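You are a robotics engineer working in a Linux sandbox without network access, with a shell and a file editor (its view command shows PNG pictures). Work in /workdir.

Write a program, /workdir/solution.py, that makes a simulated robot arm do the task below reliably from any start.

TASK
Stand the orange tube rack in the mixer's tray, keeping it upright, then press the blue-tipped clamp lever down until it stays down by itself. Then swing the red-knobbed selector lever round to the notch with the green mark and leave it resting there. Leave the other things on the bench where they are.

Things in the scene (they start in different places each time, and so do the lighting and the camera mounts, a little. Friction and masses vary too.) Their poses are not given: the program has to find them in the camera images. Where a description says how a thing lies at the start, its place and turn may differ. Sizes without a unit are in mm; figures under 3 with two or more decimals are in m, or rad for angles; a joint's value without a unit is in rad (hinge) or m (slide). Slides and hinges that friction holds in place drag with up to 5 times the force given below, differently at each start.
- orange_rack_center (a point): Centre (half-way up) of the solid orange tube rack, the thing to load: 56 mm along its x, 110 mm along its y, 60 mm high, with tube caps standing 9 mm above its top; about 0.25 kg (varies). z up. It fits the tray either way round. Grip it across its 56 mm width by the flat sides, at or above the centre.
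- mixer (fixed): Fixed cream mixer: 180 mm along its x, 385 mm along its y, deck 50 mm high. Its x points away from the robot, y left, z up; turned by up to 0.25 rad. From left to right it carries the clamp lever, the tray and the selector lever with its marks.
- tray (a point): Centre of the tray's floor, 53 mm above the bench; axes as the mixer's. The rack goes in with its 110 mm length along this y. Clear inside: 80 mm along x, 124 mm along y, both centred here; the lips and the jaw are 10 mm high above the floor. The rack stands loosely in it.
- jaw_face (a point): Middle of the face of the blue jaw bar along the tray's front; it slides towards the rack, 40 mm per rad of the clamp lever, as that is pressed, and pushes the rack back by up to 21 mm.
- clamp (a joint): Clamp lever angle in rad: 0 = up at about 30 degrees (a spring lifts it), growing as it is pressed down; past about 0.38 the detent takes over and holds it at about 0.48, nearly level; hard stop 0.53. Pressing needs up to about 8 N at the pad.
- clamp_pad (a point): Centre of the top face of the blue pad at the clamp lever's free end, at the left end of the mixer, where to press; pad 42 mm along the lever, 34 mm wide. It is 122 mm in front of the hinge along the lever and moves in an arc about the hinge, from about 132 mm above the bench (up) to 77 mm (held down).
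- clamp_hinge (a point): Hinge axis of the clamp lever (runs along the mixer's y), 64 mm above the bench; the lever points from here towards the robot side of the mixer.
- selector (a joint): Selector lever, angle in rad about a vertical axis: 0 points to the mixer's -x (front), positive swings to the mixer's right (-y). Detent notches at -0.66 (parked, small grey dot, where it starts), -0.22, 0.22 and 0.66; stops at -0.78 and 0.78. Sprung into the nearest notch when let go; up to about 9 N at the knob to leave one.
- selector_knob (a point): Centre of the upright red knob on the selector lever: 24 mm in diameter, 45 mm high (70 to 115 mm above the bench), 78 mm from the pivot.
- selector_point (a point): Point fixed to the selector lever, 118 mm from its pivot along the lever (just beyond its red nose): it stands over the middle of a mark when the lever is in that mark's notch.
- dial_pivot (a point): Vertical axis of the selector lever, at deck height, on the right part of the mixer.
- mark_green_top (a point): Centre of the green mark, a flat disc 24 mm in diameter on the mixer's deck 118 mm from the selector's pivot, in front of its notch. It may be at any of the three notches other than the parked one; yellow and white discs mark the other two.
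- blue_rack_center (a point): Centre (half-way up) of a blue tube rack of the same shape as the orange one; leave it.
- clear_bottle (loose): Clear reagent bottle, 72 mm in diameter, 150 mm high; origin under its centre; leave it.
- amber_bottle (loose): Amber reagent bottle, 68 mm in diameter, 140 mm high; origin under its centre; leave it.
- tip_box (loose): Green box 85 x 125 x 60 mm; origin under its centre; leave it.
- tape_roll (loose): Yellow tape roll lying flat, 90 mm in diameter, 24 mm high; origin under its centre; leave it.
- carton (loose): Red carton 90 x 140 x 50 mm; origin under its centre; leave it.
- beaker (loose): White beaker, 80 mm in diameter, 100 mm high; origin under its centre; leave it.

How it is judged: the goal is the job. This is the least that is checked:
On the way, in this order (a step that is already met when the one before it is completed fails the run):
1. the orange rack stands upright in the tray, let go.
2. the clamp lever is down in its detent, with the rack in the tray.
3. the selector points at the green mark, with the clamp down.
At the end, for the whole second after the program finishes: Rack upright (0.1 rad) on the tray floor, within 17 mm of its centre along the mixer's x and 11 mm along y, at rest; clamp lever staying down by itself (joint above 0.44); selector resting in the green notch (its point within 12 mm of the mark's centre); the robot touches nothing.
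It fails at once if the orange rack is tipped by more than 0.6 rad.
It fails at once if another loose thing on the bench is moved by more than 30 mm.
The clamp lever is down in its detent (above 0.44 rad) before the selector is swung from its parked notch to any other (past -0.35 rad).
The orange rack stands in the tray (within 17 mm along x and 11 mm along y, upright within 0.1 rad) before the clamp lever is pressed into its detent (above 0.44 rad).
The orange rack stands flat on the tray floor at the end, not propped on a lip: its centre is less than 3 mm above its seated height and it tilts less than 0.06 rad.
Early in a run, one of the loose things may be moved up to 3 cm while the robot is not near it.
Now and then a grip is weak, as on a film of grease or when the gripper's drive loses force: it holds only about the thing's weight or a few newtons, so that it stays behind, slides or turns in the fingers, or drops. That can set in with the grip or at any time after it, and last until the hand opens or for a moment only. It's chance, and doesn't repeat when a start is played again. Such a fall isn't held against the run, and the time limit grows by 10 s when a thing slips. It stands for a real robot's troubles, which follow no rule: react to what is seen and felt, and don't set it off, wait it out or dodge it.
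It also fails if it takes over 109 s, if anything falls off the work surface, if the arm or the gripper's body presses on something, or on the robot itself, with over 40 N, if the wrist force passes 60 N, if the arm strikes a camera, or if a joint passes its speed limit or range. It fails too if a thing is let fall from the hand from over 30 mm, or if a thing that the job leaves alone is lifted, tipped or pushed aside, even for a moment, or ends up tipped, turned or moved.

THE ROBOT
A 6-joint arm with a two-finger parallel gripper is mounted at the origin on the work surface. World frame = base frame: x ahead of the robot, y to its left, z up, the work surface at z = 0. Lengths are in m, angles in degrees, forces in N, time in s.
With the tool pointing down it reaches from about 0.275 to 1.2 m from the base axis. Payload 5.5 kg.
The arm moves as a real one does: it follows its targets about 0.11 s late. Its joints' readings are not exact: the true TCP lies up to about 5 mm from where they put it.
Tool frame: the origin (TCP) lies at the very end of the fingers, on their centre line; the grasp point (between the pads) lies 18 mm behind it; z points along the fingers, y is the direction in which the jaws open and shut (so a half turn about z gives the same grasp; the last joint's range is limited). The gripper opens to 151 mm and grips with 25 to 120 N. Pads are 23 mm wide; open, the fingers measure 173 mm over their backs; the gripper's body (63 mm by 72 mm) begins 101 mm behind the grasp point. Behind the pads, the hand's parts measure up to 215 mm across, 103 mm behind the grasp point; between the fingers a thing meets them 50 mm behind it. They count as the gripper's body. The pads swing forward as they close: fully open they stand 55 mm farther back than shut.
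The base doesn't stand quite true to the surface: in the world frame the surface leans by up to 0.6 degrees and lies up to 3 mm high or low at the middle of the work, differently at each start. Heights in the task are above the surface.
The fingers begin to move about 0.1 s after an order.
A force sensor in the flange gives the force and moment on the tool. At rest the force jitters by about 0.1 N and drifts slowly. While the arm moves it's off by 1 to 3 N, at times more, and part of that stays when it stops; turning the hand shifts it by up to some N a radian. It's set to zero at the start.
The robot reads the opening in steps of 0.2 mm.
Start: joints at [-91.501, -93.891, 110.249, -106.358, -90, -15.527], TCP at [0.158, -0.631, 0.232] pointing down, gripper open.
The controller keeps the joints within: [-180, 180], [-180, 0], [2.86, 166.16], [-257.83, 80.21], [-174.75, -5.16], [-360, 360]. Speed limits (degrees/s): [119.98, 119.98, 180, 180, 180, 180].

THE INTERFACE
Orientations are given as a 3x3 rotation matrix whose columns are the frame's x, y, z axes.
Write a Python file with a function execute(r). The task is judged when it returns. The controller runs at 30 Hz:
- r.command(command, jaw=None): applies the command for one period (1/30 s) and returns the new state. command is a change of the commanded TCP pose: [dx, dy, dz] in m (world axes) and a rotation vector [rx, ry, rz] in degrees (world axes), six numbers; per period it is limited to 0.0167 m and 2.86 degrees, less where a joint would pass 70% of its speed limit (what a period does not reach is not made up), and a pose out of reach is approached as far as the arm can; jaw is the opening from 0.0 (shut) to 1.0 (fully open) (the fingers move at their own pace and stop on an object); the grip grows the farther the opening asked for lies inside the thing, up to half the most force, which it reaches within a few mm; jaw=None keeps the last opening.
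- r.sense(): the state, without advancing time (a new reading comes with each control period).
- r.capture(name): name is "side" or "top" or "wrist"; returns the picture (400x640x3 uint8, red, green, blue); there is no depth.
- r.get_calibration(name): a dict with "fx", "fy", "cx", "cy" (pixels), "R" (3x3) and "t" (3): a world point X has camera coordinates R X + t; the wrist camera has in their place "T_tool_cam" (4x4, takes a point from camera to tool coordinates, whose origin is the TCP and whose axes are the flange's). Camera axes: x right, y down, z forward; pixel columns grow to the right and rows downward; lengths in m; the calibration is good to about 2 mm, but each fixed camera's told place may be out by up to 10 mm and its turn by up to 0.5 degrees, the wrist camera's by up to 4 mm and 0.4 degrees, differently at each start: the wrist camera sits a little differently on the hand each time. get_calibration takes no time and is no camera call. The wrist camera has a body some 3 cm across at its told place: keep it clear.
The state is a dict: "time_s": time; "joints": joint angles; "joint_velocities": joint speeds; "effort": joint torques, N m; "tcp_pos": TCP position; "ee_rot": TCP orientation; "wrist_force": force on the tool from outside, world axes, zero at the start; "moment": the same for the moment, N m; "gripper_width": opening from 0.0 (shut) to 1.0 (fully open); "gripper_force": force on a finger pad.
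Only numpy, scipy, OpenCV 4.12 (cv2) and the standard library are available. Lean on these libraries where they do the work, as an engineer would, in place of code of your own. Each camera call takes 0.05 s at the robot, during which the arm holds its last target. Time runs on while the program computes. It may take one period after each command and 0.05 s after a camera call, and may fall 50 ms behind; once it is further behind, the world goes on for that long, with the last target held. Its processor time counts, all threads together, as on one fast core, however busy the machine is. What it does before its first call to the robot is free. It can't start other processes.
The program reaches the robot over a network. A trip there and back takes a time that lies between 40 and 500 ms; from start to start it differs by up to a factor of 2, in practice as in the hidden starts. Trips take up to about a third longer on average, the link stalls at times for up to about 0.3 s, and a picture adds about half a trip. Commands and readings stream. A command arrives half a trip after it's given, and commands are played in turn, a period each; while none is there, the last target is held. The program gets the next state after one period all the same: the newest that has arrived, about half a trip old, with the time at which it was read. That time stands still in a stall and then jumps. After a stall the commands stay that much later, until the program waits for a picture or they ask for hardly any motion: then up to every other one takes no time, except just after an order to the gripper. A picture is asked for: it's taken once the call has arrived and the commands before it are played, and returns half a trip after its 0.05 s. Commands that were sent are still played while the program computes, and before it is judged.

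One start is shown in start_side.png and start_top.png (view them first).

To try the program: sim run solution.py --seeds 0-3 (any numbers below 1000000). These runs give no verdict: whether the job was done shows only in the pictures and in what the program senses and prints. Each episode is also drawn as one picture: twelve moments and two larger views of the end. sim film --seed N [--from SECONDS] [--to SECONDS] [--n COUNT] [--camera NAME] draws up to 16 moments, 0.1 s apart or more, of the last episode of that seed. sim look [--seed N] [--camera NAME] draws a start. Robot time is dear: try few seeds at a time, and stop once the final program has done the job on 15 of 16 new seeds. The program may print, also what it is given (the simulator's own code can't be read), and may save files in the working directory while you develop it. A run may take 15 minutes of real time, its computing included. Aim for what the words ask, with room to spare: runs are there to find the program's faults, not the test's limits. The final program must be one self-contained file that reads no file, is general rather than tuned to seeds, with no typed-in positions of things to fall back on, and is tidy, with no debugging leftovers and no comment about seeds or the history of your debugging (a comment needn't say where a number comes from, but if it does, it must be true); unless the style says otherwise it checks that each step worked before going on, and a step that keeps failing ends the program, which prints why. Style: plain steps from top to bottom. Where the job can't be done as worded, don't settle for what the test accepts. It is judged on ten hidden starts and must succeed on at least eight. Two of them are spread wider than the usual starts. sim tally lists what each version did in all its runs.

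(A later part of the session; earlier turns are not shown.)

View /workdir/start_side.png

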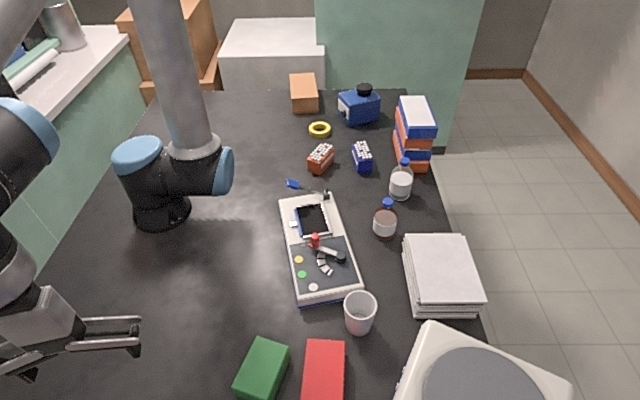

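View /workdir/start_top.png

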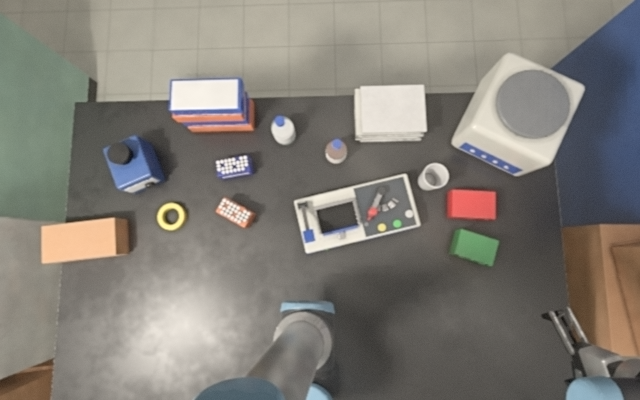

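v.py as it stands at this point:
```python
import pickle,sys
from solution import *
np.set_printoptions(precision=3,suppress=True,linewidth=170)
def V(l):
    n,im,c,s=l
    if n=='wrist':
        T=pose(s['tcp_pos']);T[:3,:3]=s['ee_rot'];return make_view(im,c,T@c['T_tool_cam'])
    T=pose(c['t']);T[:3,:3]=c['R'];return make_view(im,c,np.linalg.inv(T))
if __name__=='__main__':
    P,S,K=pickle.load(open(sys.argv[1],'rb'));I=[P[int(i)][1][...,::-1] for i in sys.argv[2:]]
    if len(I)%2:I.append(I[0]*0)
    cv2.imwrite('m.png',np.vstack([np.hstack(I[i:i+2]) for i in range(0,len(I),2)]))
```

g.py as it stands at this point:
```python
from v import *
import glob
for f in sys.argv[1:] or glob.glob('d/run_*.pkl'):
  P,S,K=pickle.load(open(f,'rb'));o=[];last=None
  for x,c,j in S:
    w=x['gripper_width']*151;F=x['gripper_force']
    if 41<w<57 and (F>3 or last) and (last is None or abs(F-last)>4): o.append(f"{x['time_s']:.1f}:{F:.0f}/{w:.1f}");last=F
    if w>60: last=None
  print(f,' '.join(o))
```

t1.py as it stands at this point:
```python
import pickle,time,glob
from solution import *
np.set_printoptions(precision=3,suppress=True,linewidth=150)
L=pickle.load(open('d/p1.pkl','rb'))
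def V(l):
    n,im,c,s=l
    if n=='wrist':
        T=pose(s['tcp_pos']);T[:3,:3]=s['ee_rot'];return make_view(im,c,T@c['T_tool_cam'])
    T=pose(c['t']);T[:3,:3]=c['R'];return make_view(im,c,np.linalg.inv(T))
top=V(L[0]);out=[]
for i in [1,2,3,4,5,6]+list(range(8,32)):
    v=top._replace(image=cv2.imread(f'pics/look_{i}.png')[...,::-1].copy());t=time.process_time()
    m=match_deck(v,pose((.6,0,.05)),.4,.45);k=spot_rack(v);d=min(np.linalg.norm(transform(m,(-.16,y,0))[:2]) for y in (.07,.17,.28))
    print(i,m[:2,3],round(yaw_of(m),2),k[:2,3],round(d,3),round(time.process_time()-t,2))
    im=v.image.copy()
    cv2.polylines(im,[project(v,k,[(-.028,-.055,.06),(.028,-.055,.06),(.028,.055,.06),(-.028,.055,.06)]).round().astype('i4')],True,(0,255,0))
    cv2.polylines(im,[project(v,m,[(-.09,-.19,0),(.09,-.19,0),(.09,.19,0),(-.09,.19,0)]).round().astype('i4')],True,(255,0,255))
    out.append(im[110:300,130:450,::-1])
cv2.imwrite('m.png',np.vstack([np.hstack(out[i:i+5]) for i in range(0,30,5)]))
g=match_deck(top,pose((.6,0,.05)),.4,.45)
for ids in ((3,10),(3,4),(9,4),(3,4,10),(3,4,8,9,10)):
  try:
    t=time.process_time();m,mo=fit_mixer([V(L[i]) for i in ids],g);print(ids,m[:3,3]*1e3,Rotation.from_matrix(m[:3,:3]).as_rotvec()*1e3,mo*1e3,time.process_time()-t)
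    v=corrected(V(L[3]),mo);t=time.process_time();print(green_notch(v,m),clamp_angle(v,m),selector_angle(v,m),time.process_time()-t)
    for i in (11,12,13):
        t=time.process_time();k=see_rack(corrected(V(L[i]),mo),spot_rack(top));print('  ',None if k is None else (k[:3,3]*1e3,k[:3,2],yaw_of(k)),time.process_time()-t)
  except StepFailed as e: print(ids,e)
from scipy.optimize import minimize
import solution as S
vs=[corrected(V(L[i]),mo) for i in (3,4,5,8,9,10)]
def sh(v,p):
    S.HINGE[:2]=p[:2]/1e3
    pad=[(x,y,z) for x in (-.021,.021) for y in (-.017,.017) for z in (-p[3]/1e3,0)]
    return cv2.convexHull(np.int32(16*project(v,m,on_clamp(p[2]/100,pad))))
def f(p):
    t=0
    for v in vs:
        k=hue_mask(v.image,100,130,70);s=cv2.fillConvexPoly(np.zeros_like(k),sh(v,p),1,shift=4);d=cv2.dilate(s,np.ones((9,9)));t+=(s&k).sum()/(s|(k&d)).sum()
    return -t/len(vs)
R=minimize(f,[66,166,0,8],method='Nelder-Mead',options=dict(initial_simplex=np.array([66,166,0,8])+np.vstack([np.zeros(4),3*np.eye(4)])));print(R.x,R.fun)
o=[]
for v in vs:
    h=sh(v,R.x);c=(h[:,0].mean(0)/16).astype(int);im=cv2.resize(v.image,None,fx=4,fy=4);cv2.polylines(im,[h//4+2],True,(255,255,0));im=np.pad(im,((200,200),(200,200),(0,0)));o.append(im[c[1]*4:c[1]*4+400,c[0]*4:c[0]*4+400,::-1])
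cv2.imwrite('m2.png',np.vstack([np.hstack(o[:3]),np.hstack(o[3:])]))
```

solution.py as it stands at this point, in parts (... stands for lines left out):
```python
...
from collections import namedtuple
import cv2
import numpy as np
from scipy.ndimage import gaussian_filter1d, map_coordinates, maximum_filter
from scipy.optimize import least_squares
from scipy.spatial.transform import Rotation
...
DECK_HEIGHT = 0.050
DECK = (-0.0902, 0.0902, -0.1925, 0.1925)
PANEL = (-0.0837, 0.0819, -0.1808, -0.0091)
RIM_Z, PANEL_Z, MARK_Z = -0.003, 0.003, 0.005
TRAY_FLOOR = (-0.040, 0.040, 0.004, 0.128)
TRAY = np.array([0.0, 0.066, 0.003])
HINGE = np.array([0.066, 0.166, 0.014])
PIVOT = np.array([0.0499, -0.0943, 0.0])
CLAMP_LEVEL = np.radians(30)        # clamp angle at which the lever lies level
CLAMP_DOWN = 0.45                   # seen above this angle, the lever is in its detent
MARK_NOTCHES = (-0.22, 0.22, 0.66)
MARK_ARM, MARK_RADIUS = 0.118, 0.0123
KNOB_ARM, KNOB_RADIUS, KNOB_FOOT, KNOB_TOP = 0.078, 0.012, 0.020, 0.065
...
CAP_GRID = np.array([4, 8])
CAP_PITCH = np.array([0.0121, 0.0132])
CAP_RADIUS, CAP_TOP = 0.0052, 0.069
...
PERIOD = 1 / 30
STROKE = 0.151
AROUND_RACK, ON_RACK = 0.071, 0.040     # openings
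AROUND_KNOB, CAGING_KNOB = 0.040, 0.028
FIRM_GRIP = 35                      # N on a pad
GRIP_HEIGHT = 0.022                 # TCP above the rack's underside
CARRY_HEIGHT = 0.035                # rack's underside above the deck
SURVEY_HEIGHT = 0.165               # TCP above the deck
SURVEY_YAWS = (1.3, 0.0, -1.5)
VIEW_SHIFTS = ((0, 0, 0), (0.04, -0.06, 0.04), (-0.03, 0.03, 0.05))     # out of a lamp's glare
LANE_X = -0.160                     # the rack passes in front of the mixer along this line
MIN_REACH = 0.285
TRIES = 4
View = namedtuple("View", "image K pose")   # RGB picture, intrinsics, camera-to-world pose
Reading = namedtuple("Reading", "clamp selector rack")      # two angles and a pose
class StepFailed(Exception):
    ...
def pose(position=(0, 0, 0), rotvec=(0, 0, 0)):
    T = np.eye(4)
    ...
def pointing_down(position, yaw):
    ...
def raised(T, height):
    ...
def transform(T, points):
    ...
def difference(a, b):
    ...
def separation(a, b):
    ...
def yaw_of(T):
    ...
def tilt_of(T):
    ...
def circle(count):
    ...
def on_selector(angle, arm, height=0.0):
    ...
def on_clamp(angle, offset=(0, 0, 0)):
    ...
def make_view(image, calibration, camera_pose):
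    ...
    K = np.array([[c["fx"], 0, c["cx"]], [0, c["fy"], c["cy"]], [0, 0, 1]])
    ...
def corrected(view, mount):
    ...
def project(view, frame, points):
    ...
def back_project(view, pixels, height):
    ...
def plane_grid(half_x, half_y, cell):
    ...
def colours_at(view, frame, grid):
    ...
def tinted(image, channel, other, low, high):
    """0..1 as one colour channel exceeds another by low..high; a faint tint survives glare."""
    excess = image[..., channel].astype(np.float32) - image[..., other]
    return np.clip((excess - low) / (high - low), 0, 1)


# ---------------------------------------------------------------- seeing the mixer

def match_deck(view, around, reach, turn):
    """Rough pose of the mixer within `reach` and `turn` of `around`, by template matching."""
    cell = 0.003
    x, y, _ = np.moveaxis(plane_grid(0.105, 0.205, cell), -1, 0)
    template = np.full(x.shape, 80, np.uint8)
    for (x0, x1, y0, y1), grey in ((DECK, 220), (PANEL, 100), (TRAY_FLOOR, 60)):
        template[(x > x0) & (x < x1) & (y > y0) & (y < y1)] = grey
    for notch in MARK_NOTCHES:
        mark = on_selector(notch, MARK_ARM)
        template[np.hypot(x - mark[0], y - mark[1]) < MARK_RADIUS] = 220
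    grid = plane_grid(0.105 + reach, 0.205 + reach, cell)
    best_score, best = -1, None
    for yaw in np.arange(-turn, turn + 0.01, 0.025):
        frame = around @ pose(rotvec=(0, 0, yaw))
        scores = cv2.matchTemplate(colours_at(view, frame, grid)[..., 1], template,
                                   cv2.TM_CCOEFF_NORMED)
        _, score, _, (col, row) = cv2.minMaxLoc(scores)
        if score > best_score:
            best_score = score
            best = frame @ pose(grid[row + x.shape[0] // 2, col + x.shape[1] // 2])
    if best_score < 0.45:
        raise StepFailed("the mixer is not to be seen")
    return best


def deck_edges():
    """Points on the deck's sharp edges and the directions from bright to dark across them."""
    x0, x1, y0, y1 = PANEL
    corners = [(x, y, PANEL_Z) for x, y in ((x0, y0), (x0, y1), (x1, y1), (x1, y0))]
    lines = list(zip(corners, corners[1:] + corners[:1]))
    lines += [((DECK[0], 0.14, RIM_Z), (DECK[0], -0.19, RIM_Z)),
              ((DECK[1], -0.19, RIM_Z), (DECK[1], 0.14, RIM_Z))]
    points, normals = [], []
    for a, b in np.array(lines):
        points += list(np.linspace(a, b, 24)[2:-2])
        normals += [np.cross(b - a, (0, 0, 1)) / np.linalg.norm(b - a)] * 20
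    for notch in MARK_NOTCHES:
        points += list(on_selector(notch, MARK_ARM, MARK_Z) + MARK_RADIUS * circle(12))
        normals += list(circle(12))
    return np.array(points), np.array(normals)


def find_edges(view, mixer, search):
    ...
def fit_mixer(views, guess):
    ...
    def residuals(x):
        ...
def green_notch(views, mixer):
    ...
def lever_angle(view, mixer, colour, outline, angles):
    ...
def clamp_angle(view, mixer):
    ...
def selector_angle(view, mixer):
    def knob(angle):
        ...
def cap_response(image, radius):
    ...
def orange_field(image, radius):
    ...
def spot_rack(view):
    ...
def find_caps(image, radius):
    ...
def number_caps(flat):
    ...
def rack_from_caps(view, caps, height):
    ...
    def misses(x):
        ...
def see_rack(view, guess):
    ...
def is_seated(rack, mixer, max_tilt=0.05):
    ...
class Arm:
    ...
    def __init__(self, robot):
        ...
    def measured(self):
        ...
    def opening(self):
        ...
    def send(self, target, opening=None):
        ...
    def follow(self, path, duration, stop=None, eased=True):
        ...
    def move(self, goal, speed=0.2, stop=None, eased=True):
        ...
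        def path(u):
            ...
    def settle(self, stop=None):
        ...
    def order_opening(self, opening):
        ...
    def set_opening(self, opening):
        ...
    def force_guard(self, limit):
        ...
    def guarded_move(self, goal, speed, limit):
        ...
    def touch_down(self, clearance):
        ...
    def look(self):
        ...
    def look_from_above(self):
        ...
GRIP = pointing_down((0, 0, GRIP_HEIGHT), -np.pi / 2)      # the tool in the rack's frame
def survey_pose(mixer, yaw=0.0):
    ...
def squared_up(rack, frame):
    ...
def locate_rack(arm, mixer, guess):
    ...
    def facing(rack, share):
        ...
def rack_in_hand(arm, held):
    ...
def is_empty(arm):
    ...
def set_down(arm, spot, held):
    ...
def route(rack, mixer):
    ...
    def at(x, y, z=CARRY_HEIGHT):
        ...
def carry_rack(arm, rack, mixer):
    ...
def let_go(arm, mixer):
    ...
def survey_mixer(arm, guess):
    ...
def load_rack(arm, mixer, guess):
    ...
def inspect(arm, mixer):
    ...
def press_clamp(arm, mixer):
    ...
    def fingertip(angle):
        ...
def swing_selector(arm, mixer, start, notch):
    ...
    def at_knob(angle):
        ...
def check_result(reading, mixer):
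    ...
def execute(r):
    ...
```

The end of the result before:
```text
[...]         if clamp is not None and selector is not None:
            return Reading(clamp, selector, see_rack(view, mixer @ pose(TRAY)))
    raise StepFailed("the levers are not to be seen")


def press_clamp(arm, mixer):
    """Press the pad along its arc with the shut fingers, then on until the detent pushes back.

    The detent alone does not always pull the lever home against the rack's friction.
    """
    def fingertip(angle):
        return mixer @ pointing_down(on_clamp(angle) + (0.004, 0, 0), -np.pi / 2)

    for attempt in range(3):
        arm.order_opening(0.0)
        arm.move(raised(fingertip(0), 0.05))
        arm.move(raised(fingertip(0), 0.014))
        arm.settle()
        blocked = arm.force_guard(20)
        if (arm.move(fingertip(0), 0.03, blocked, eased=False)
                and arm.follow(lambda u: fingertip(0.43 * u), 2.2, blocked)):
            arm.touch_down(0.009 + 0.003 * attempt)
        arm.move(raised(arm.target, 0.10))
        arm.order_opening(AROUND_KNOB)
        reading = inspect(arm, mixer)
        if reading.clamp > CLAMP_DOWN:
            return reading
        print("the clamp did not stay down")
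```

```bash
cd /workdir; sim run solution.py --seeds 100-107
```

```text
seed 100: ran (59.96 s, 0.97 s of it while the program computed)
  peaks (forces smoothed over 0.04 s; joint_speed as a share of its limit): {'wrist_N': 6.9, 'joint_speed': 0.53}
  printed:
    done: rack seated, clamp down, selector at the green mark
seed 101: ran (60.3 s, 0.95 s of it while the program computed)
  peaks (forces smoothed over 0.04 s; joint_speed as a share of its limit): {'wrist_N': 9.73, 'joint_speed': 0.52}
  printed:
    done: rack seated, clamp down, selector at the green mark
seed 102: ran (26.97 s, 0.24 s of it while the program computed)
  peaks (forces smoothed over 0.04 s; joint_speed as a share of its limit): {'wrist_N': 1.21, 'joint_speed': 0.46}
  printed:
    the mixer is not to be seen
    the mixer is not to be seen
    the mixer is not to be seen
    stopped: the mixer could not be measured
seed 103: ran (57.84 s, 1.15 s of it while the program computed)
  peaks (forces smoothed over 0.04 s; joint_speed as a share of its limit): {'wrist_N': 7.14, 'joint_speed': 0.52}
  printed:
    done: rack seated, clamp down, selector at the green mark
seed 104: ran (72.66 s, 1.04 s of it while the program computed)
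  peaks (forces smoothed over 0.04 s; joint_speed as a share of its limit): {'wrist_N': 7.53, 'joint_speed': 0.55}
  printed:
    the mixer is not to be seen
    the mixer is not to be seen
    done: rack seated, clamp down, selector at the green mark
seed 105: ran (64.97 s, 0.98 s of it while the program computed)
  peaks (forces smoothed over 0.04 s; joint_speed as a share of its limit): {'wrist_N': 12.42, 'joint_speed': 0.52}
  printed:
    done: rack seated, clamp down, selector at the green mark
seed 106: ran (60.27 s, 0.92 s of it while the program computed)
  peaks (forces smoothed over 0.04 s; joint_speed as a share of its limit): {'wrist_N': 10.54, 'joint_speed': 0.53}
  printed:
    done: rack seated, clamp down, selector at the green mark
seed 107: ran (61.87 s, 1.06 s of it while the program computed)
  peaks (forces smoothed over 0.04 s; joint_speed as a share of its limit): {'wrist_N': 8.88, 'joint_speed': 0.52}
  printed:
    done: rack seated, clamp down, selector at the green mark
seed 100 drawn, picture: /workdir/pics/film_34_100.png
seed 101 drawn, picture: /workdir/pics/film_34_101.png
seed 102 drawn, picture: /workdir/pics/film_34_102.png
seed 103 drawn, picture: /workdir/pics/film_34_103.png
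seed 104 drawn, picture: /workdir/pics/film_34_104.png
seed 105 drawn, picture: /workdir/pics/film_34_105.png
seed 106 drawn, picture: /workdir/pics/film_34_106.png
seed 107 drawn, picture: /workdir/pics/film_34_107.png
8 run
```

```bash
cd /workdir; cat solution.py wrap.txt > srv.py; cat >> srv.py <<'E'

VIEW_SHIFTS=VIEW_SHIFTS[:1]
def load_rack(*a): raise StepFailed('survey only')
E
sim run srv.py --seeds 102,104 | tee o.txt; python3 - <<'E'
from v import *
import re
o=[]
mm=cv2.minMaxLoc;sc=[]
def f(x): o=mm(x);sc.append(o[1]);return o
cv2.minMaxLoc=f
for fn in re.findall(r'd/run_\d+.pkl',open('o.txt').read()):
  P,_,K=pickle.load(open(fn,'rb'));g=match_deck(V(P[0]),pose((.6,0,.05)),.4,.45);print(g[:3,3],yaw_of(g),max(sc))
  for p in P[1:4]:
    sc.clear()
    try: c=match_deck(V(p),g,.045,.075);print(c[:3,3],yaw_of(c))
    except StepFailed: pass
    print(max(sc))
  o.append(np.vstack([p[1][...,::-1] for p in P[:4]]))
cv2.imwrite('m.png',np.hstack(o))
E
```

View /workdir/m.png

```text
seed 102: ran (10.32 s, 0.4 s of it while the program computed)
  peaks (forces smoothed over 0.04 s; joint_speed as a share of its limit): {'wrist_N': 0.97, 'joint_speed': 0.46}
  printed:
    the mixer is not to be seen
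    stopped: the mixer could not be measured
    d/run_43856.pkl
seed 104: ran (9.52 s, 0.28 s of it while the program computed)
  peaks (forces smoothed over 0.04 s; joint_speed as a share of its limit): {'wrist_N': 2.65, 'joint_speed': 0.46}
  printed:
    the mixer is not to be seen
    stopped: the mixer could not be measured
    d/run_66499.pkl
seed 102 drawn, picture: /workdir/pics/film_36_102.png
seed 104 drawn, picture: /workdir/pics/film_36_104.png
2 run
[ 0.586 -0.198  0.05 ] -0.09999999999999969 0.718372106552124
0.3892447054386139
[ 0.576 -0.209  0.05 ] -0.09999999999999967
0.6930772066116333
[ 0.576 -0.212  0.05 ] -0.09999999999999967
0.580845832824707
[ 0.493 -0.106  0.05 ] -0.17499999999999977 0.7906737923622131
0.4359781742095947
[ 0.5   -0.117  0.05 ] -0.19999999999999976
0.6197894811630249
[ 0.503 -0.114  0.05 ] -0.19999999999999976
0.6733118295669556
```

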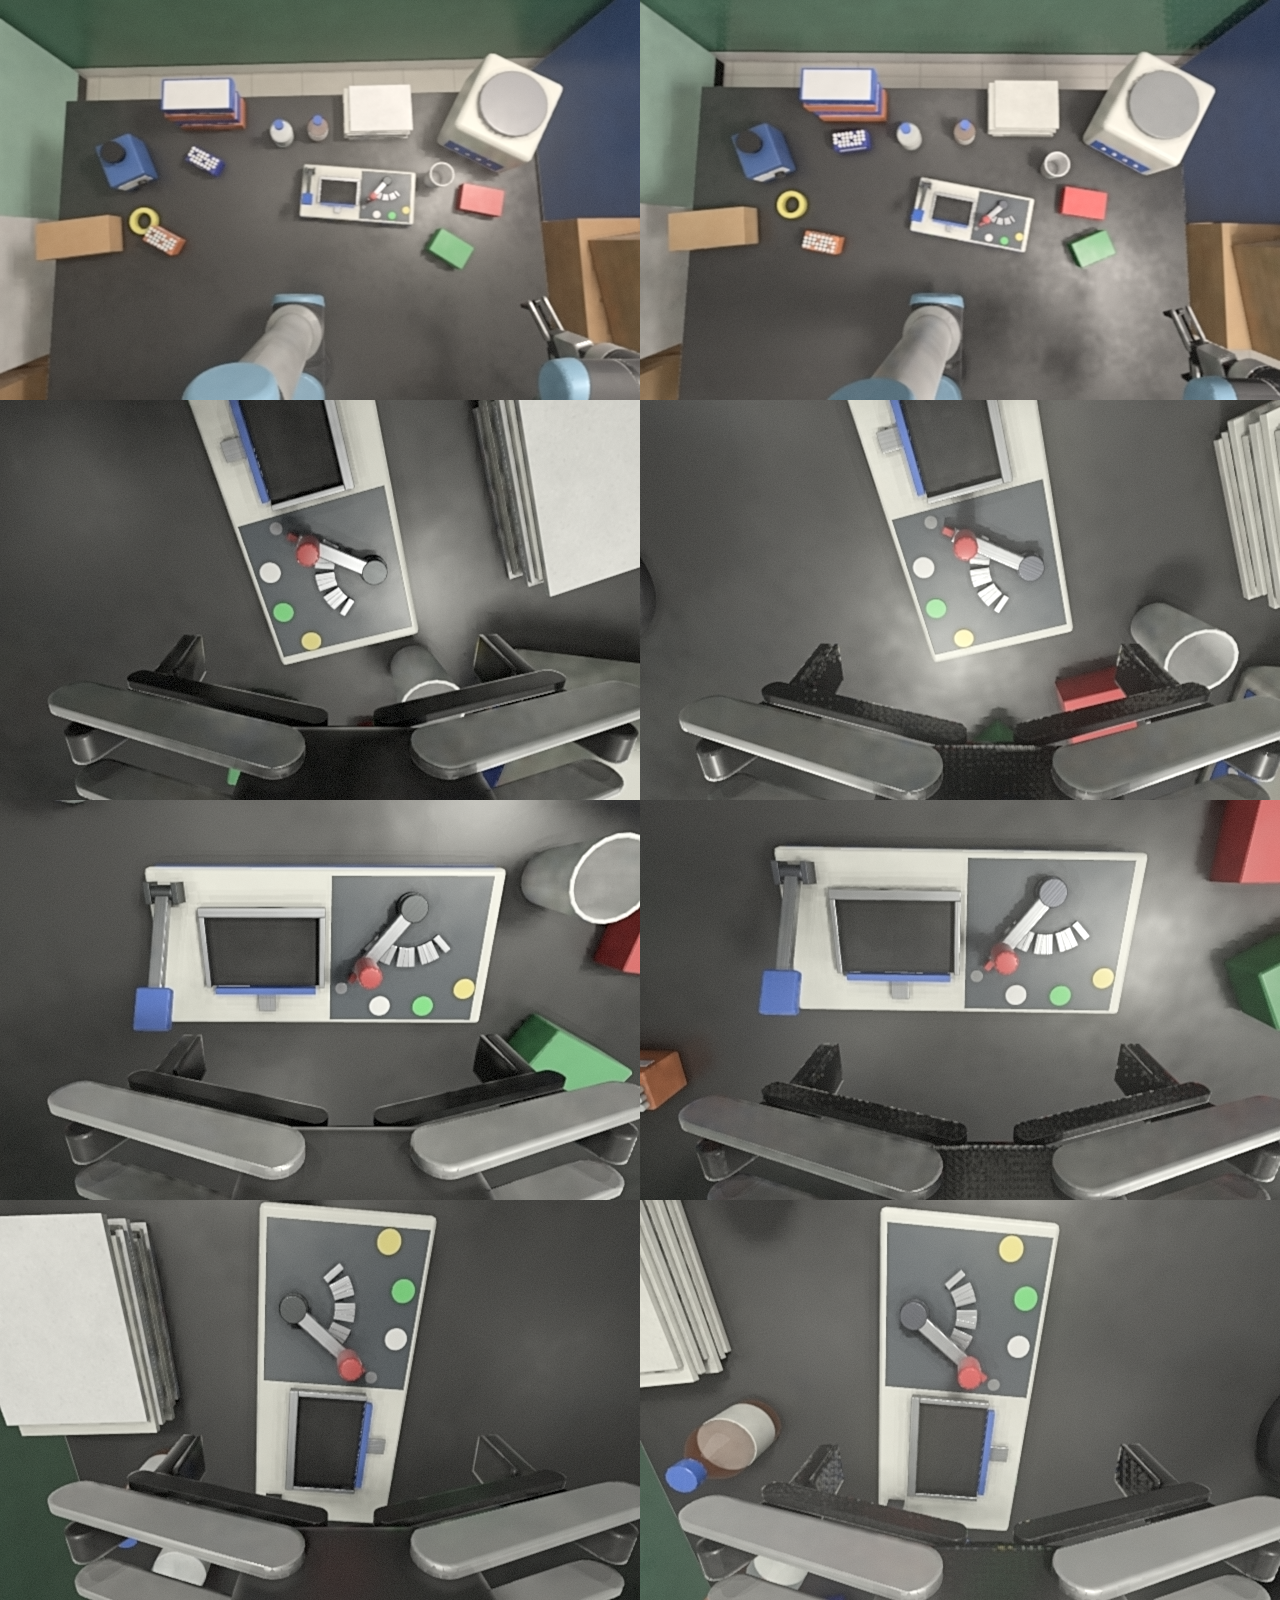

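```bash
cd /workdir; cp solution.py old.py; python3 - <<'E'
s=open('solution.py').read()
a=s.index('def match_deck');b=s.index('def deck_edges')
s=s[:a]+'''def match_deck(view, around, reach, turn):
    """Rough pose of the mixer within `reach` and `turn` of `around`, by template matching."""
    cell = 0.003
    points = plane_grid(0.105, 0.205, cell)
    x, y = points[..., 0], points[..., 1]
    template = np.full(x.shape, 80, np.uint8)
    for (x0, x1, y0, y1), grey in ((DECK, 220), (PANEL, 100), (TRAY_FLOOR, 60)):
        template[(x > x0) & (x < x1) & (y > y0) & (y < y1)] = grey
    for notch in MARK_NOTCHES:
        mark = on_selector(notch, MARK_ARM)
        template[np.hypot(x - mark[0], y - mark[1]) < MARK_RADIUS] = 220
    # Leave out what lies outside the picture, and the two levers, which stand above the deck.
    pixels = project(view, around, points)
    in_picture = np.all((pixels > 10) & (pixels < (630, 320)), axis=-1)
    selector = np.hypot(x - 0.01, y - PIVOT[1]) < 0.06
    clamp = abs(y - HINGE[1]) < 0.015
    mask = np.uint8(in_picture & ~selector & ~clamp)
    grid = plane_grid(0.105 + reach, 0.205 + reach, cell)
    best_score, best = -1, None
    for yaw in np.arange(-turn, turn + 0.01, 0.025):
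        frame = around @ pose(rotvec=(0, 0, yaw))
        scores = cv2.matchTemplate(colours_at(view, frame, grid)[..., 1], template,
                                   cv2.TM_CCOEFF_NORMED, mask=mask)
        _, score, _, (col, row) = cv2.minMaxLoc(np.nan_to_num(scores, posinf=0, neginf=0))
        if score > best_score:
            best_score = score
            best = frame @ pose(grid[row + x.shape[0] // 2, col + x.shape[1] // 2])
    if best_score < 0.35:
        raise StepFailed("the mixer is not to be seen")
    return best


'''+s[b:]
open('solution.py','w').write(s)
E
cat > t10.py <<'E'
from v import *
import glob,time
mm=cv2.minMaxLoc;sc=[]
def f(x): o=mm(x);sc.append(o[1]);return o
cv2.minMaxLoc=f
for fn in glob.glob('d/run_*.pkl'):
  P,_,K=pickle.load(open(fn,'rb'));sc.clear();t=time.process_time();g=match_deck(V(P[0]),pose((.6,0,.05)),.4,.45);t=time.process_time()-t;o=[round(max(sc),2)]
  vs=[V(p) for p in P[1:4]];m,mo=fit_mixer(vs,g)
  for v in vs:
    sc.clear();c=match_deck(v,g,.045,.075);e=np.linalg.norm(project(v,c,deck_edges()[0][120:])-project(corrected(v,mo),m,deck_edges()[0][120:]),axis=1).max();o.append(f'{max(sc):.2f}/{e:.1f}px')
  print(fn,o,round(t,2),min((find_edges(corrected(v,mo),m,2)[0][:,2]>PANEL_Z).sum() for v in vs),round(separation(m,K['m'])[0]*1e3,1) if K else mo*1e3, spot_rack(V(P[0]))[:2,3])
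top=V(P[0]);import old;o=[]
for i in [1,2,3,4,5,6]+list(range(8,32)):
    v=top._replace(image=cv2.imread(f'pics/look_{i}.png')[...,::-1].copy());sc.clear();a=match_deck(v,pose((.6,0,.05)),.4,.45);s=max(sc);o.append((round(s,2),int(1e3*separation(a,old.match_deck(v,pose((.6,0,.05)),.4,.45))[0])))
print(o)
E
python3 t10.py
```

```text
d/run_3960.pkl [0.91, '0.83/2.3px', '0.79/1.0px', '0.77/3.5px'] 0.78 36 0.0 [0.541 0.26 ]
d/run_56020.pkl [0.88, '0.79/2.5px', '0.79/2.8px', '0.78/3.8px'] 0.75 36 0.0 [0.532 0.289]
d/run_5234.pkl [0.88, '0.78/1.6px', '0.79/2.5px', '0.74/3.1px'] 0.81 36 0.0 [0.535 0.318]
d/run_7850.pkl [0.88, '0.73/1.6px', '0.78/2.0px', '0.82/2.9px'] 0.79 36 0.0 [0.501 0.269]
d/run_27111.pkl [0.88, '0.83/1.5px', '0.80/2.0px', '0.79/3.3px'] 0.76 36 0.0 [0.435 0.414]
d/run_89582.pkl [0.81, '0.83/2.8px', '0.77/1.8px', '0.77/1.9px'] 0.8 36 0.0 [0.557 0.317]
d/run_99522.pkl [0.87, '0.80/1.4px', '0.80/2.9px', '0.72/2.7px'] 0.75 36 0.0 [0.483 0.378]
d/run_7695.pkl [0.89, '0.79/2.1px', '0.74/2.3px', '0.77/3.1px'] 0.75 36 0.0 [0.424 0.223]
d/run_4600.pkl [0.87, '0.76/2.1px', '0.77/1.9px', '0.79/1.4px'] 0.77 36 0.0 [0.384 0.329]
d/run_75410.pkl [0.84, '0.81/1.0px', '0.79/2.4px', '0.79/1.3px'] 0.78 36 0.0 [0.416 0.395]
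d/run_7628.pkl [0.85, '0.83/1.2px', '0.80/2.0px', '0.80/1.3px'] 0.79 36 0.0 [0.387 0.287]
d/run_66499.pkl [0.86, '0.72/0.8px', '0.70/2.7px', '0.80/1.5px'] 0.79 36 [ 2.645 -1.594 -0.575  0.375 -6.983  3.713] [0.397 0.385]
d/run_67271.pkl [0.87, '0.76/1.0px', '0.79/1.0px', '0.83/1.8px'] 0.77 36 0.0 [0.512 0.413]
d/run_43856.pkl [0.82, '0.65/2.7px', '0.74/3.8px', '0.78/3.5px'] 0.79 36 [ 0.66   1.569  0.565  1.923 -3.364  3.752] [0.447 0.466]
d/run_4298.pkl [0.89, '0.78/2.7px', '0.75/3.3px', '0.76/3.0px'] 0.88 36 0.0 [0.482 0.316]
d/run_97920.pkl [0.89, '0.85/1.6px', '0.76/2.0px', '0.77/3.8px'] 0.84 36 0.0 [0.373 0.374]
d/run_8883.pkl [0.9, '0.81/1.4px', '0.79/1.3px', '0.80/1.8px'] 0.77 36 0.0 [0.542 0.277]
d/run_9739.pkl [0.89, '0.84/1.3px', '0.75/1.0px', '0.74/4.0px'] 0.78 36 0.0 [0.601 0.349]
[(0.82, 0), (0.78, 0), (0.82, 0), (0.73, 0), (0.84, 0), (0.79, 0), (0.78, 0), (0.79, 0), (0.83, 0), (0.83, 0), (0.81, 0), (0.78, 0), (0.8, 0), (0.87, 0), (0.75, 0), (0.81, 0), (0.83, 0), (0.83, 0), (0.88, 0), (0.76, 0), (0.83, 1), (0.7, 0), (0.76, 0), (0.79, 0), (0.77, 0), (0.89, 0), (0.86, 0), (0.81, 0), (0.87, 0), (0.89, 0)]
```

```bash
cd /workdir; sim run solution.py --seeds 102,200-207 | grep -v drawn; ls -t pics | head -9
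```

```text
seed 102: ran (59.78 s, 1.55 s of it while the program computed)
  peaks (forces smoothed over 0.04 s; joint_speed as a share of its limit): {'wrist_N': 11.02, 'joint_speed': 0.53}
  printed:
    done: rack seated, clamp down, selector at the green mark
seed 200: ran (74.47 s, 1.77 s of it while the program computed)
  peaks (forces smoothed over 0.04 s; joint_speed as a share of its limit): {'wrist_N': 11.69, 'joint_speed': 0.54}
  printed:
    the grip is failing: 5 N, rack moved by 17 mm and 0.00 rad
    done: rack seated, clamp down, selector at the green mark
seed 201: ran (60.64 s, 1.52 s of it while the program computed)
  peaks (forces smoothed over 0.04 s; joint_speed as a share of its limit): {'wrist_N': 7.38, 'joint_speed': 0.56}
  printed:
    done: rack seated, clamp down, selector at the green mark
seed 202: ran (61.38 s, 1.5 s of it while the program computed)
  peaks (forces smoothed over 0.04 s; joint_speed as a share of its limit): {'wrist_N': 6.88, 'joint_speed': 0.52}
  printed:
    done: rack seated, clamp down, selector at the green mark
seed 203: ran (62.37 s, 1.12 s of it while the program computed)
  peaks (forces smoothed over 0.04 s; joint_speed as a share of its limit): {'wrist_N': 7.84, 'joint_speed': 0.56}
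  printed:
    done: rack seated, clamp down, selector at the green mark
seed 204: ran (54.44 s, 1.29 s of it while the program computed)
  peaks (forces smoothed over 0.04 s; joint_speed as a share of its limit): {'wrist_N': 7.58, 'joint_speed': 0.55}
  printed:
    done: rack seated, clamp down, selector at the green mark
seed 205: ran (79.38 s, 1.75 s of it while the program computed)
  peaks (forces smoothed over 0.04 s; joint_speed as a share of its limit): {'wrist_N': 7.59, 'joint_speed': 0.53}
  printed:
    the grip is failing: 23 N, rack moved by 17 mm and 0.00 rad
    done: rack seated, clamp down, selector at the green mark
seed 206: ran (60.23 s, 1.69 s of it while the program computed)
  peaks (forces smoothed over 0.04 s; joint_speed as a share of its limit): {'wrist_N': 8.68, 'joint_speed': 0.52}
  printed:
    done: rack seated, clamp down, selector at the green mark
seed 207: ran (57.05 s, 1.24 s of it while the program computed)
  peaks (forces smoothed over 0.04 s; joint_speed as a share of its limit): {'wrist_N': 6.82, 'joint_speed': 0.54}
  printed:
    done: rack seated, clamp down, selector at the green mark
9 run
film_45_207.png
film_45_206.png
film_45_205.png
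film_45_204.png
film_45_203.png
film_45_202.png
film_45_201.png
film_45_200.png
film_45_102.png
```

View /workdir/pics/film_45_102.png

```bash
cd /workdir; sim run solution.py --seeds 208-215 | grep -v drawn; ls -t pics | head -1
```

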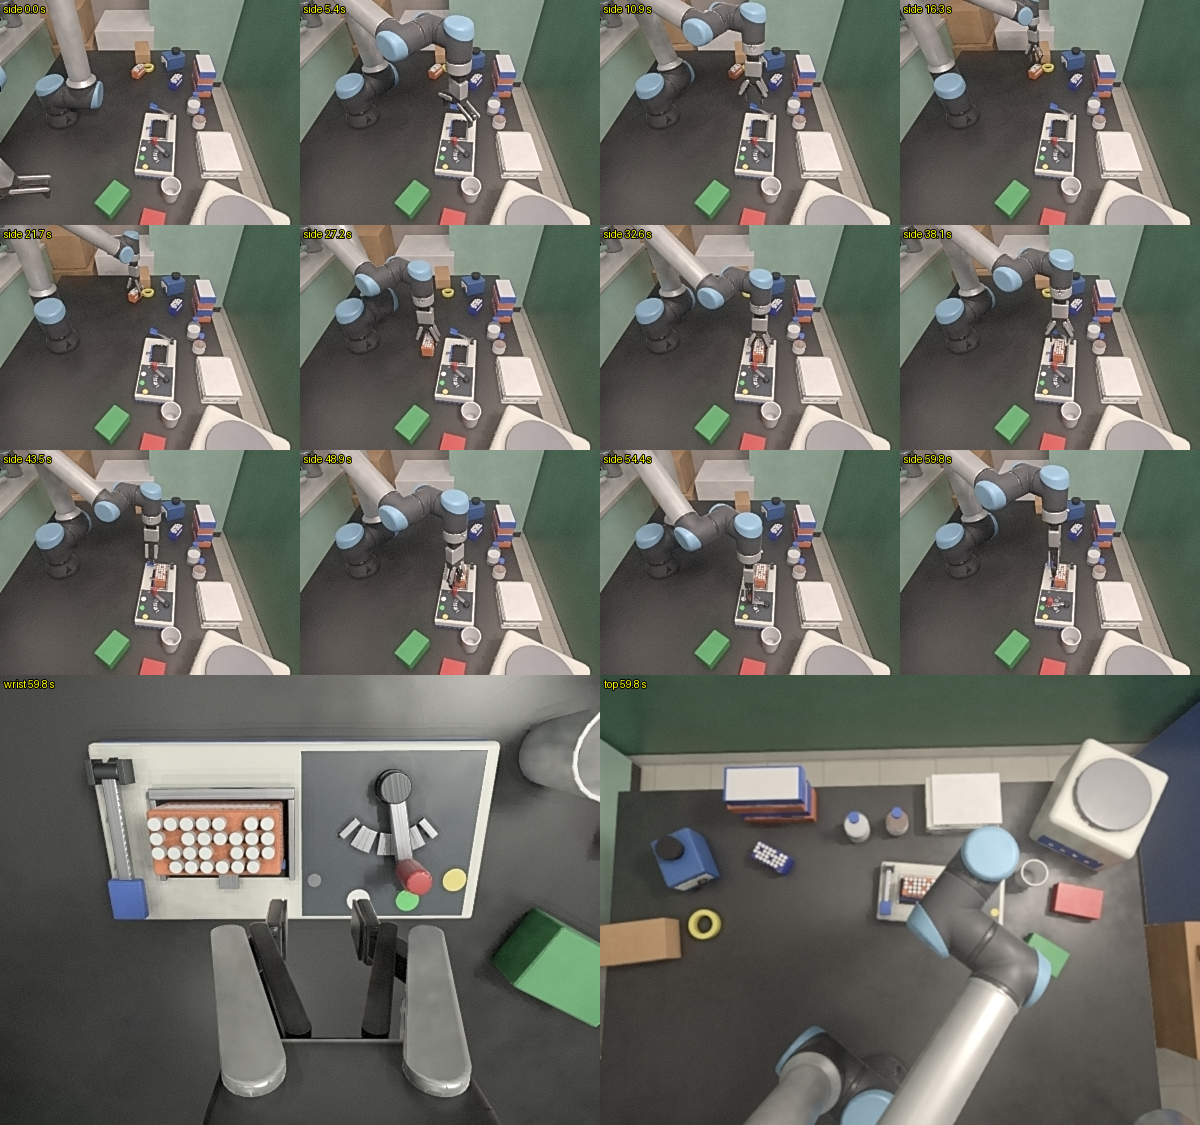

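```text
seed 208: ran (61.4 s, 1.3 s of it while the program computed)
  peaks (forces smoothed over 0.04 s; joint_speed as a share of its limit): {'wrist_N': 8.23, 'joint_speed': 0.52}
  printed:
    done: rack seated, clamp down, selector at the green mark
seed 209: ran (59.65 s, 1.33 s of it while the program computed)
  peaks (forces smoothed over 0.04 s; joint_speed as a share of its limit): {'wrist_N': 11.77, 'joint_speed': 0.53}
  printed:
    done: rack seated, clamp down, selector at the green mark
seed 210: ran (63.98 s, 1.33 s of it while the program computed)
  peaks (forces smoothed over 0.04 s; joint_speed as a share of its limit): {'wrist_N': 7.24, 'joint_speed': 0.53}
  printed:
    done: rack seated, clamp down, selector at the green mark
seed 211: ran (71.64 s, 1.59 s of it while the program computed)
  peaks (forces smoothed over 0.04 s; joint_speed as a share of its limit): {'wrist_N': 11.68, 'joint_speed': 0.54}
  printed:
    the grip is failing: 12 N, rack moved by 18 mm and 0.00 rad
    done: rack seated, clamp down, selector at the green mark
seed 212: ran (61.63 s, 1.38 s of it while the program computed)
  peaks (forces smoothed over 0.04 s; joint_speed as a share of its limit): {'wrist_N': 8.55, 'joint_speed': 0.52}
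  printed:
    done: rack seated, clamp down, selector at the green mark
seed 213: ran (62.92 s, 1.33 s of it while the program computed)
  peaks (forces smoothed over 0.04 s; joint_speed as a share of its limit): {'wrist_N': 13.32, 'joint_speed': 0.55}
  printed:
    done: rack seated, clamp down, selector at the green mark
seed 214: ran (57.76 s, 1.43 s of it while the program computed)
  peaks (forces smoothed over 0.04 s; joint_speed as a share of its limit): {'wrist_N': 7.81, 'joint_speed': 0.51}
  printed:
    done: rack seated, clamp down, selector at the green mark
seed 215: ran (62.39 s, 1.34 s of it while the program computed)
  peaks (forces smoothed over 0.04 s; joint_speed as a share of its limit): {'wrist_N': 8.77, 'joint_speed': 0.53}
  printed:
    done: rack seated, clamp down, selector at the green mark
8 run
film_53_215.png
```

```bash
cd /workdir; python3 - <<'E'
import cv2,glob,numpy as np,subprocess
W=[];T=[]
for s in range(200,216):
    im=cv2.imread(glob.glob(f'pics/film_*_{s}.png')[0]);W.append(im[715:945,70:520])
    p=subprocess.run(f'sim look --seed {s} --camera top',shell=True,capture_output=True,text=True).stdout.split()[-1]
    e=im[675:,600:];a=cv2.imread(p);k=450/400;a=cv2.resize(a,None,fx=k,fy=k)[:,60:660] if 0 else a
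    if s==200: print(e.shape,a.shape)
    T.append((a,e))
cv2.imwrite('m.png',np.vstack([np.hstack(W[i:i+4]) for i in range(0,16,4)]))
O=[];sift=cv2.SIFT_create()
for a,e in T:
    (k1,d1),(k2,d2)=sift.detectAndCompute(a,None),sift.detectAndCompute(e,None);M=[m for m,n in cv2.BFMatcher().knnMatch(d1,d2,2) if m.distance<.7*n.distance]
    H,_=cv2.estimateAffinePartial2D(np.float32([k1[m.queryIdx].pt for m in M]),np.float32([k2[m.trainIdx].pt for m in M]),ransacReprojThreshold=1)
    w=cv2.warpAffine(a,H,(600,450));g=lambda x:cv2.cvtColor(x,cv2.COLOR_BGR2GRAY)
    O.append(np.dstack([g(e),g(e),g(w)])[100:360,60:540])
cv2.imwrite('m2.png',np.vstack([np.hstack(O[i:i+4]) for i in range(0,16,4)]))
E
sim tally | tail -15
```

View /workdir/m.png

View /workdir/m2.png

```text
(450, 600, 3) (400, 640, 3)
versions 1-2: 2 runs
version 3, dbg.py: 1 runs, on seeds 0; peak wrist force 19 N, highest fall 1 mm, largest shift of a thing to be left alone 0 mm
version 4, dbg.py: 2 runs, on seeds 0-1; peak wrist force 18 N, highest fall 0 mm, largest shift of a thing to be left alone 0 mm
version 5, dbg.py: 4 runs, on seeds 2-5; peak wrist force 60 N, highest fall 0 mm, largest shift of a thing to be left alone 0 mm
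version 6, dbg.py: 5 runs, on seeds 5,12,28-29,32; peak wrist force 10 N, highest fall 0 mm, largest shift of a thing to be left alone 0 mm
version 7, injA.py: 1 runs, on seeds 40; peak wrist force 13 N, highest fall 45 mm, largest shift of a thing to be left alone 0 mm
version 8, injB.py: 1 runs, on seeds 41; peak wrist force 63 N, highest fall 7 mm, largest shift of a thing to be left alone 0 mm
version 9, dbg.py: 6 runs, on seeds 0,50-54; peak wrist force 12 N, highest fall 0 mm, largest shift of a thing to be left alone 0 mm
version 10, injC.py: 1 runs, on seeds 41; peak wrist force 9 N, highest fall 0 mm, largest shift of a thing to be left alone 0 mm
version 11, dbg.py: 3 runs, on seeds 29,32,41; peak wrist force 9 N, highest fall 0 mm, largest shift of a thing to be left alone 0 mm
version 12, solution.py: 8 runs, on seeds 100-107; peak wrist force 12 N, highest fall 0 mm, largest shift of a thing to be left alone 0 mm
version 13, srv.py: 2 runs, on seeds 102,104; peak wrist force 3 N, highest fall 0 mm, largest shift of a thing to be left alone 0 mm
version 14, solution.py as it stands: 17 runs, on seeds 102,200-215; peak wrist force 13 N, highest fall 0 mm, largest shift of a thing to be left alone 0 mm
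```

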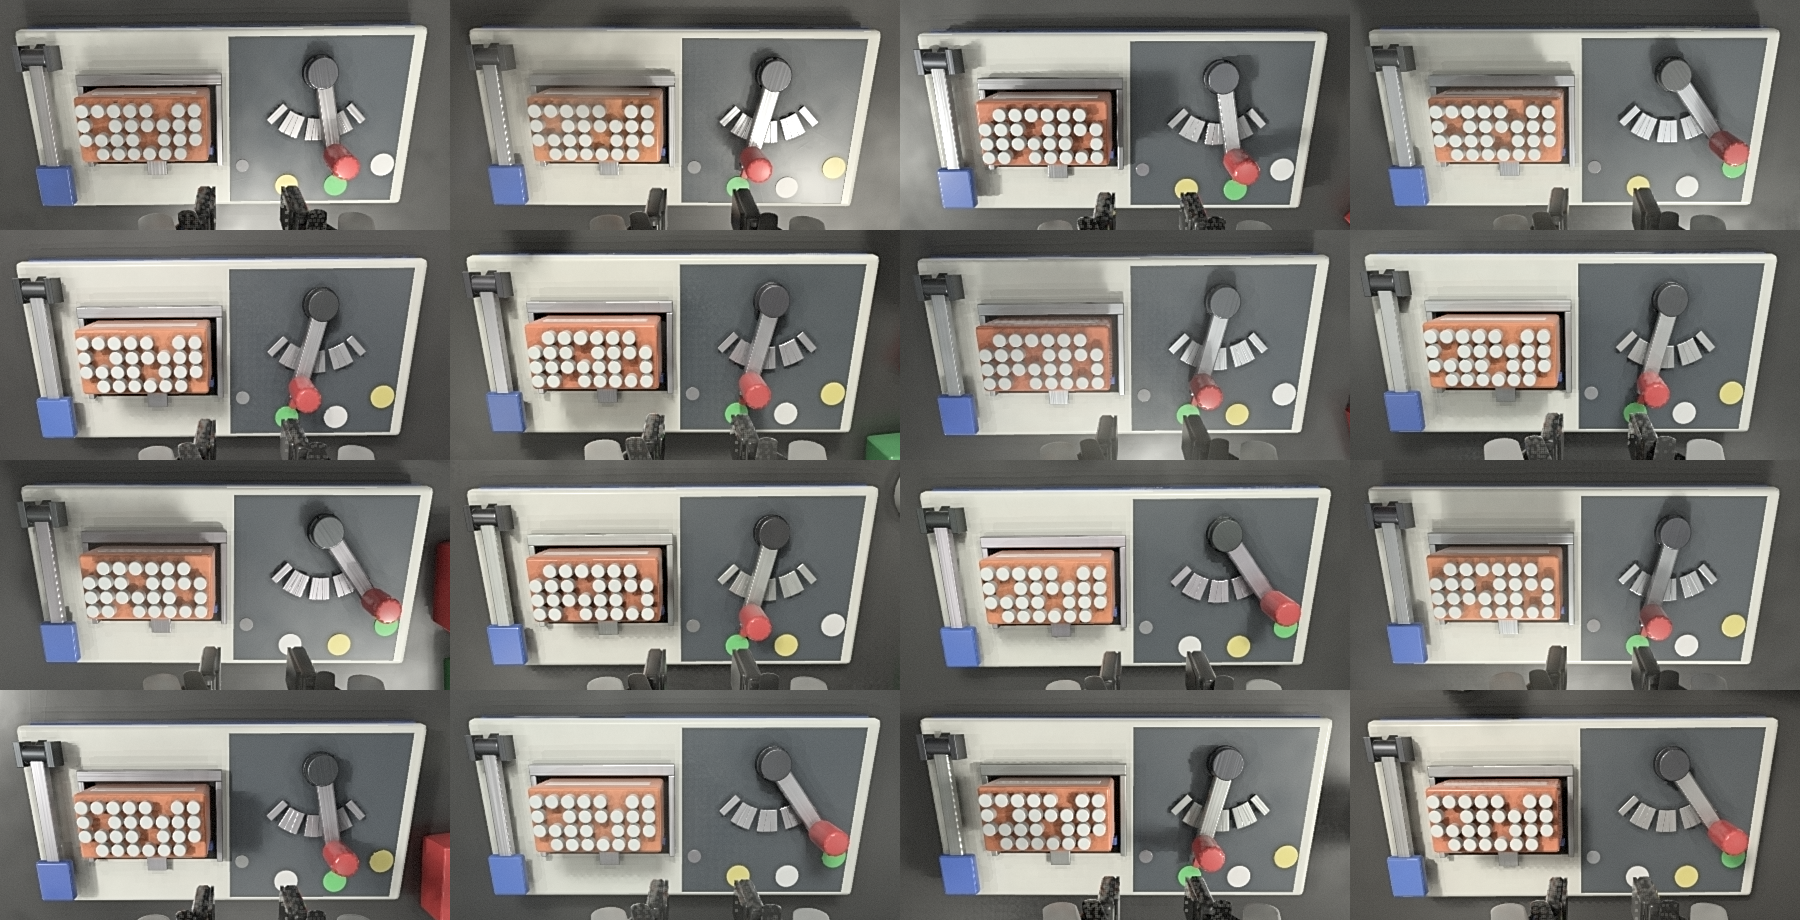

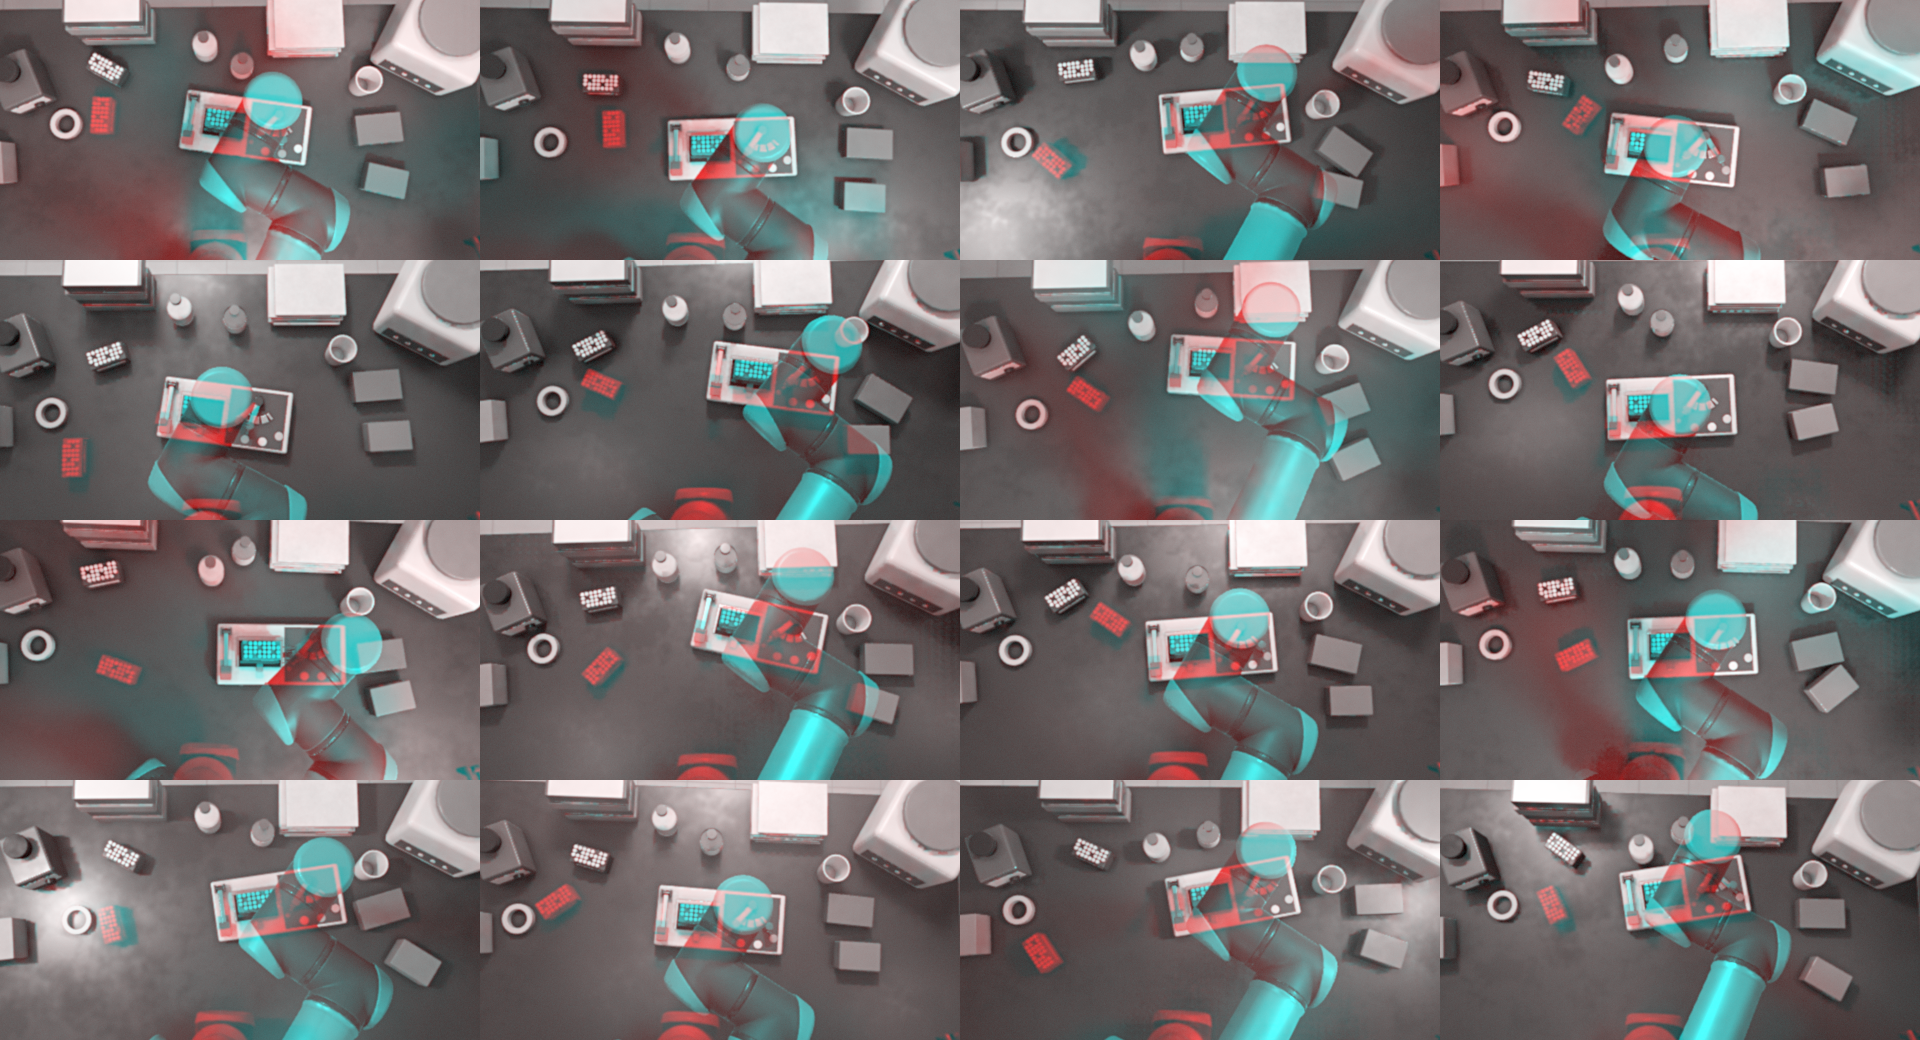

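```bash
cd /workdir; ls *.py | grep -vx solution.py | xargs rm -f; rm -rf d __pycache__ wrap.txt o.txt m.png m2.png m3.png; ls; grep -nEi 'seed|open\(|pickle|debug' solution.py; sim tally | tail -1
```

```text
pics
solution.py
start_side.png
start_top.png
349:    seed = np.argmin(central - 0.5 * pitch * neighbours.sum(axis=1))
350:    index = (flat - flat[seed]) @ np.linalg.inv(basis)
version 14, solution.py as it stands: 17 runs, on seeds 102,200-215; peak wrist force 13 N, highest fall 0 mm, largest shift of a thing to be left alone 0 mm
```

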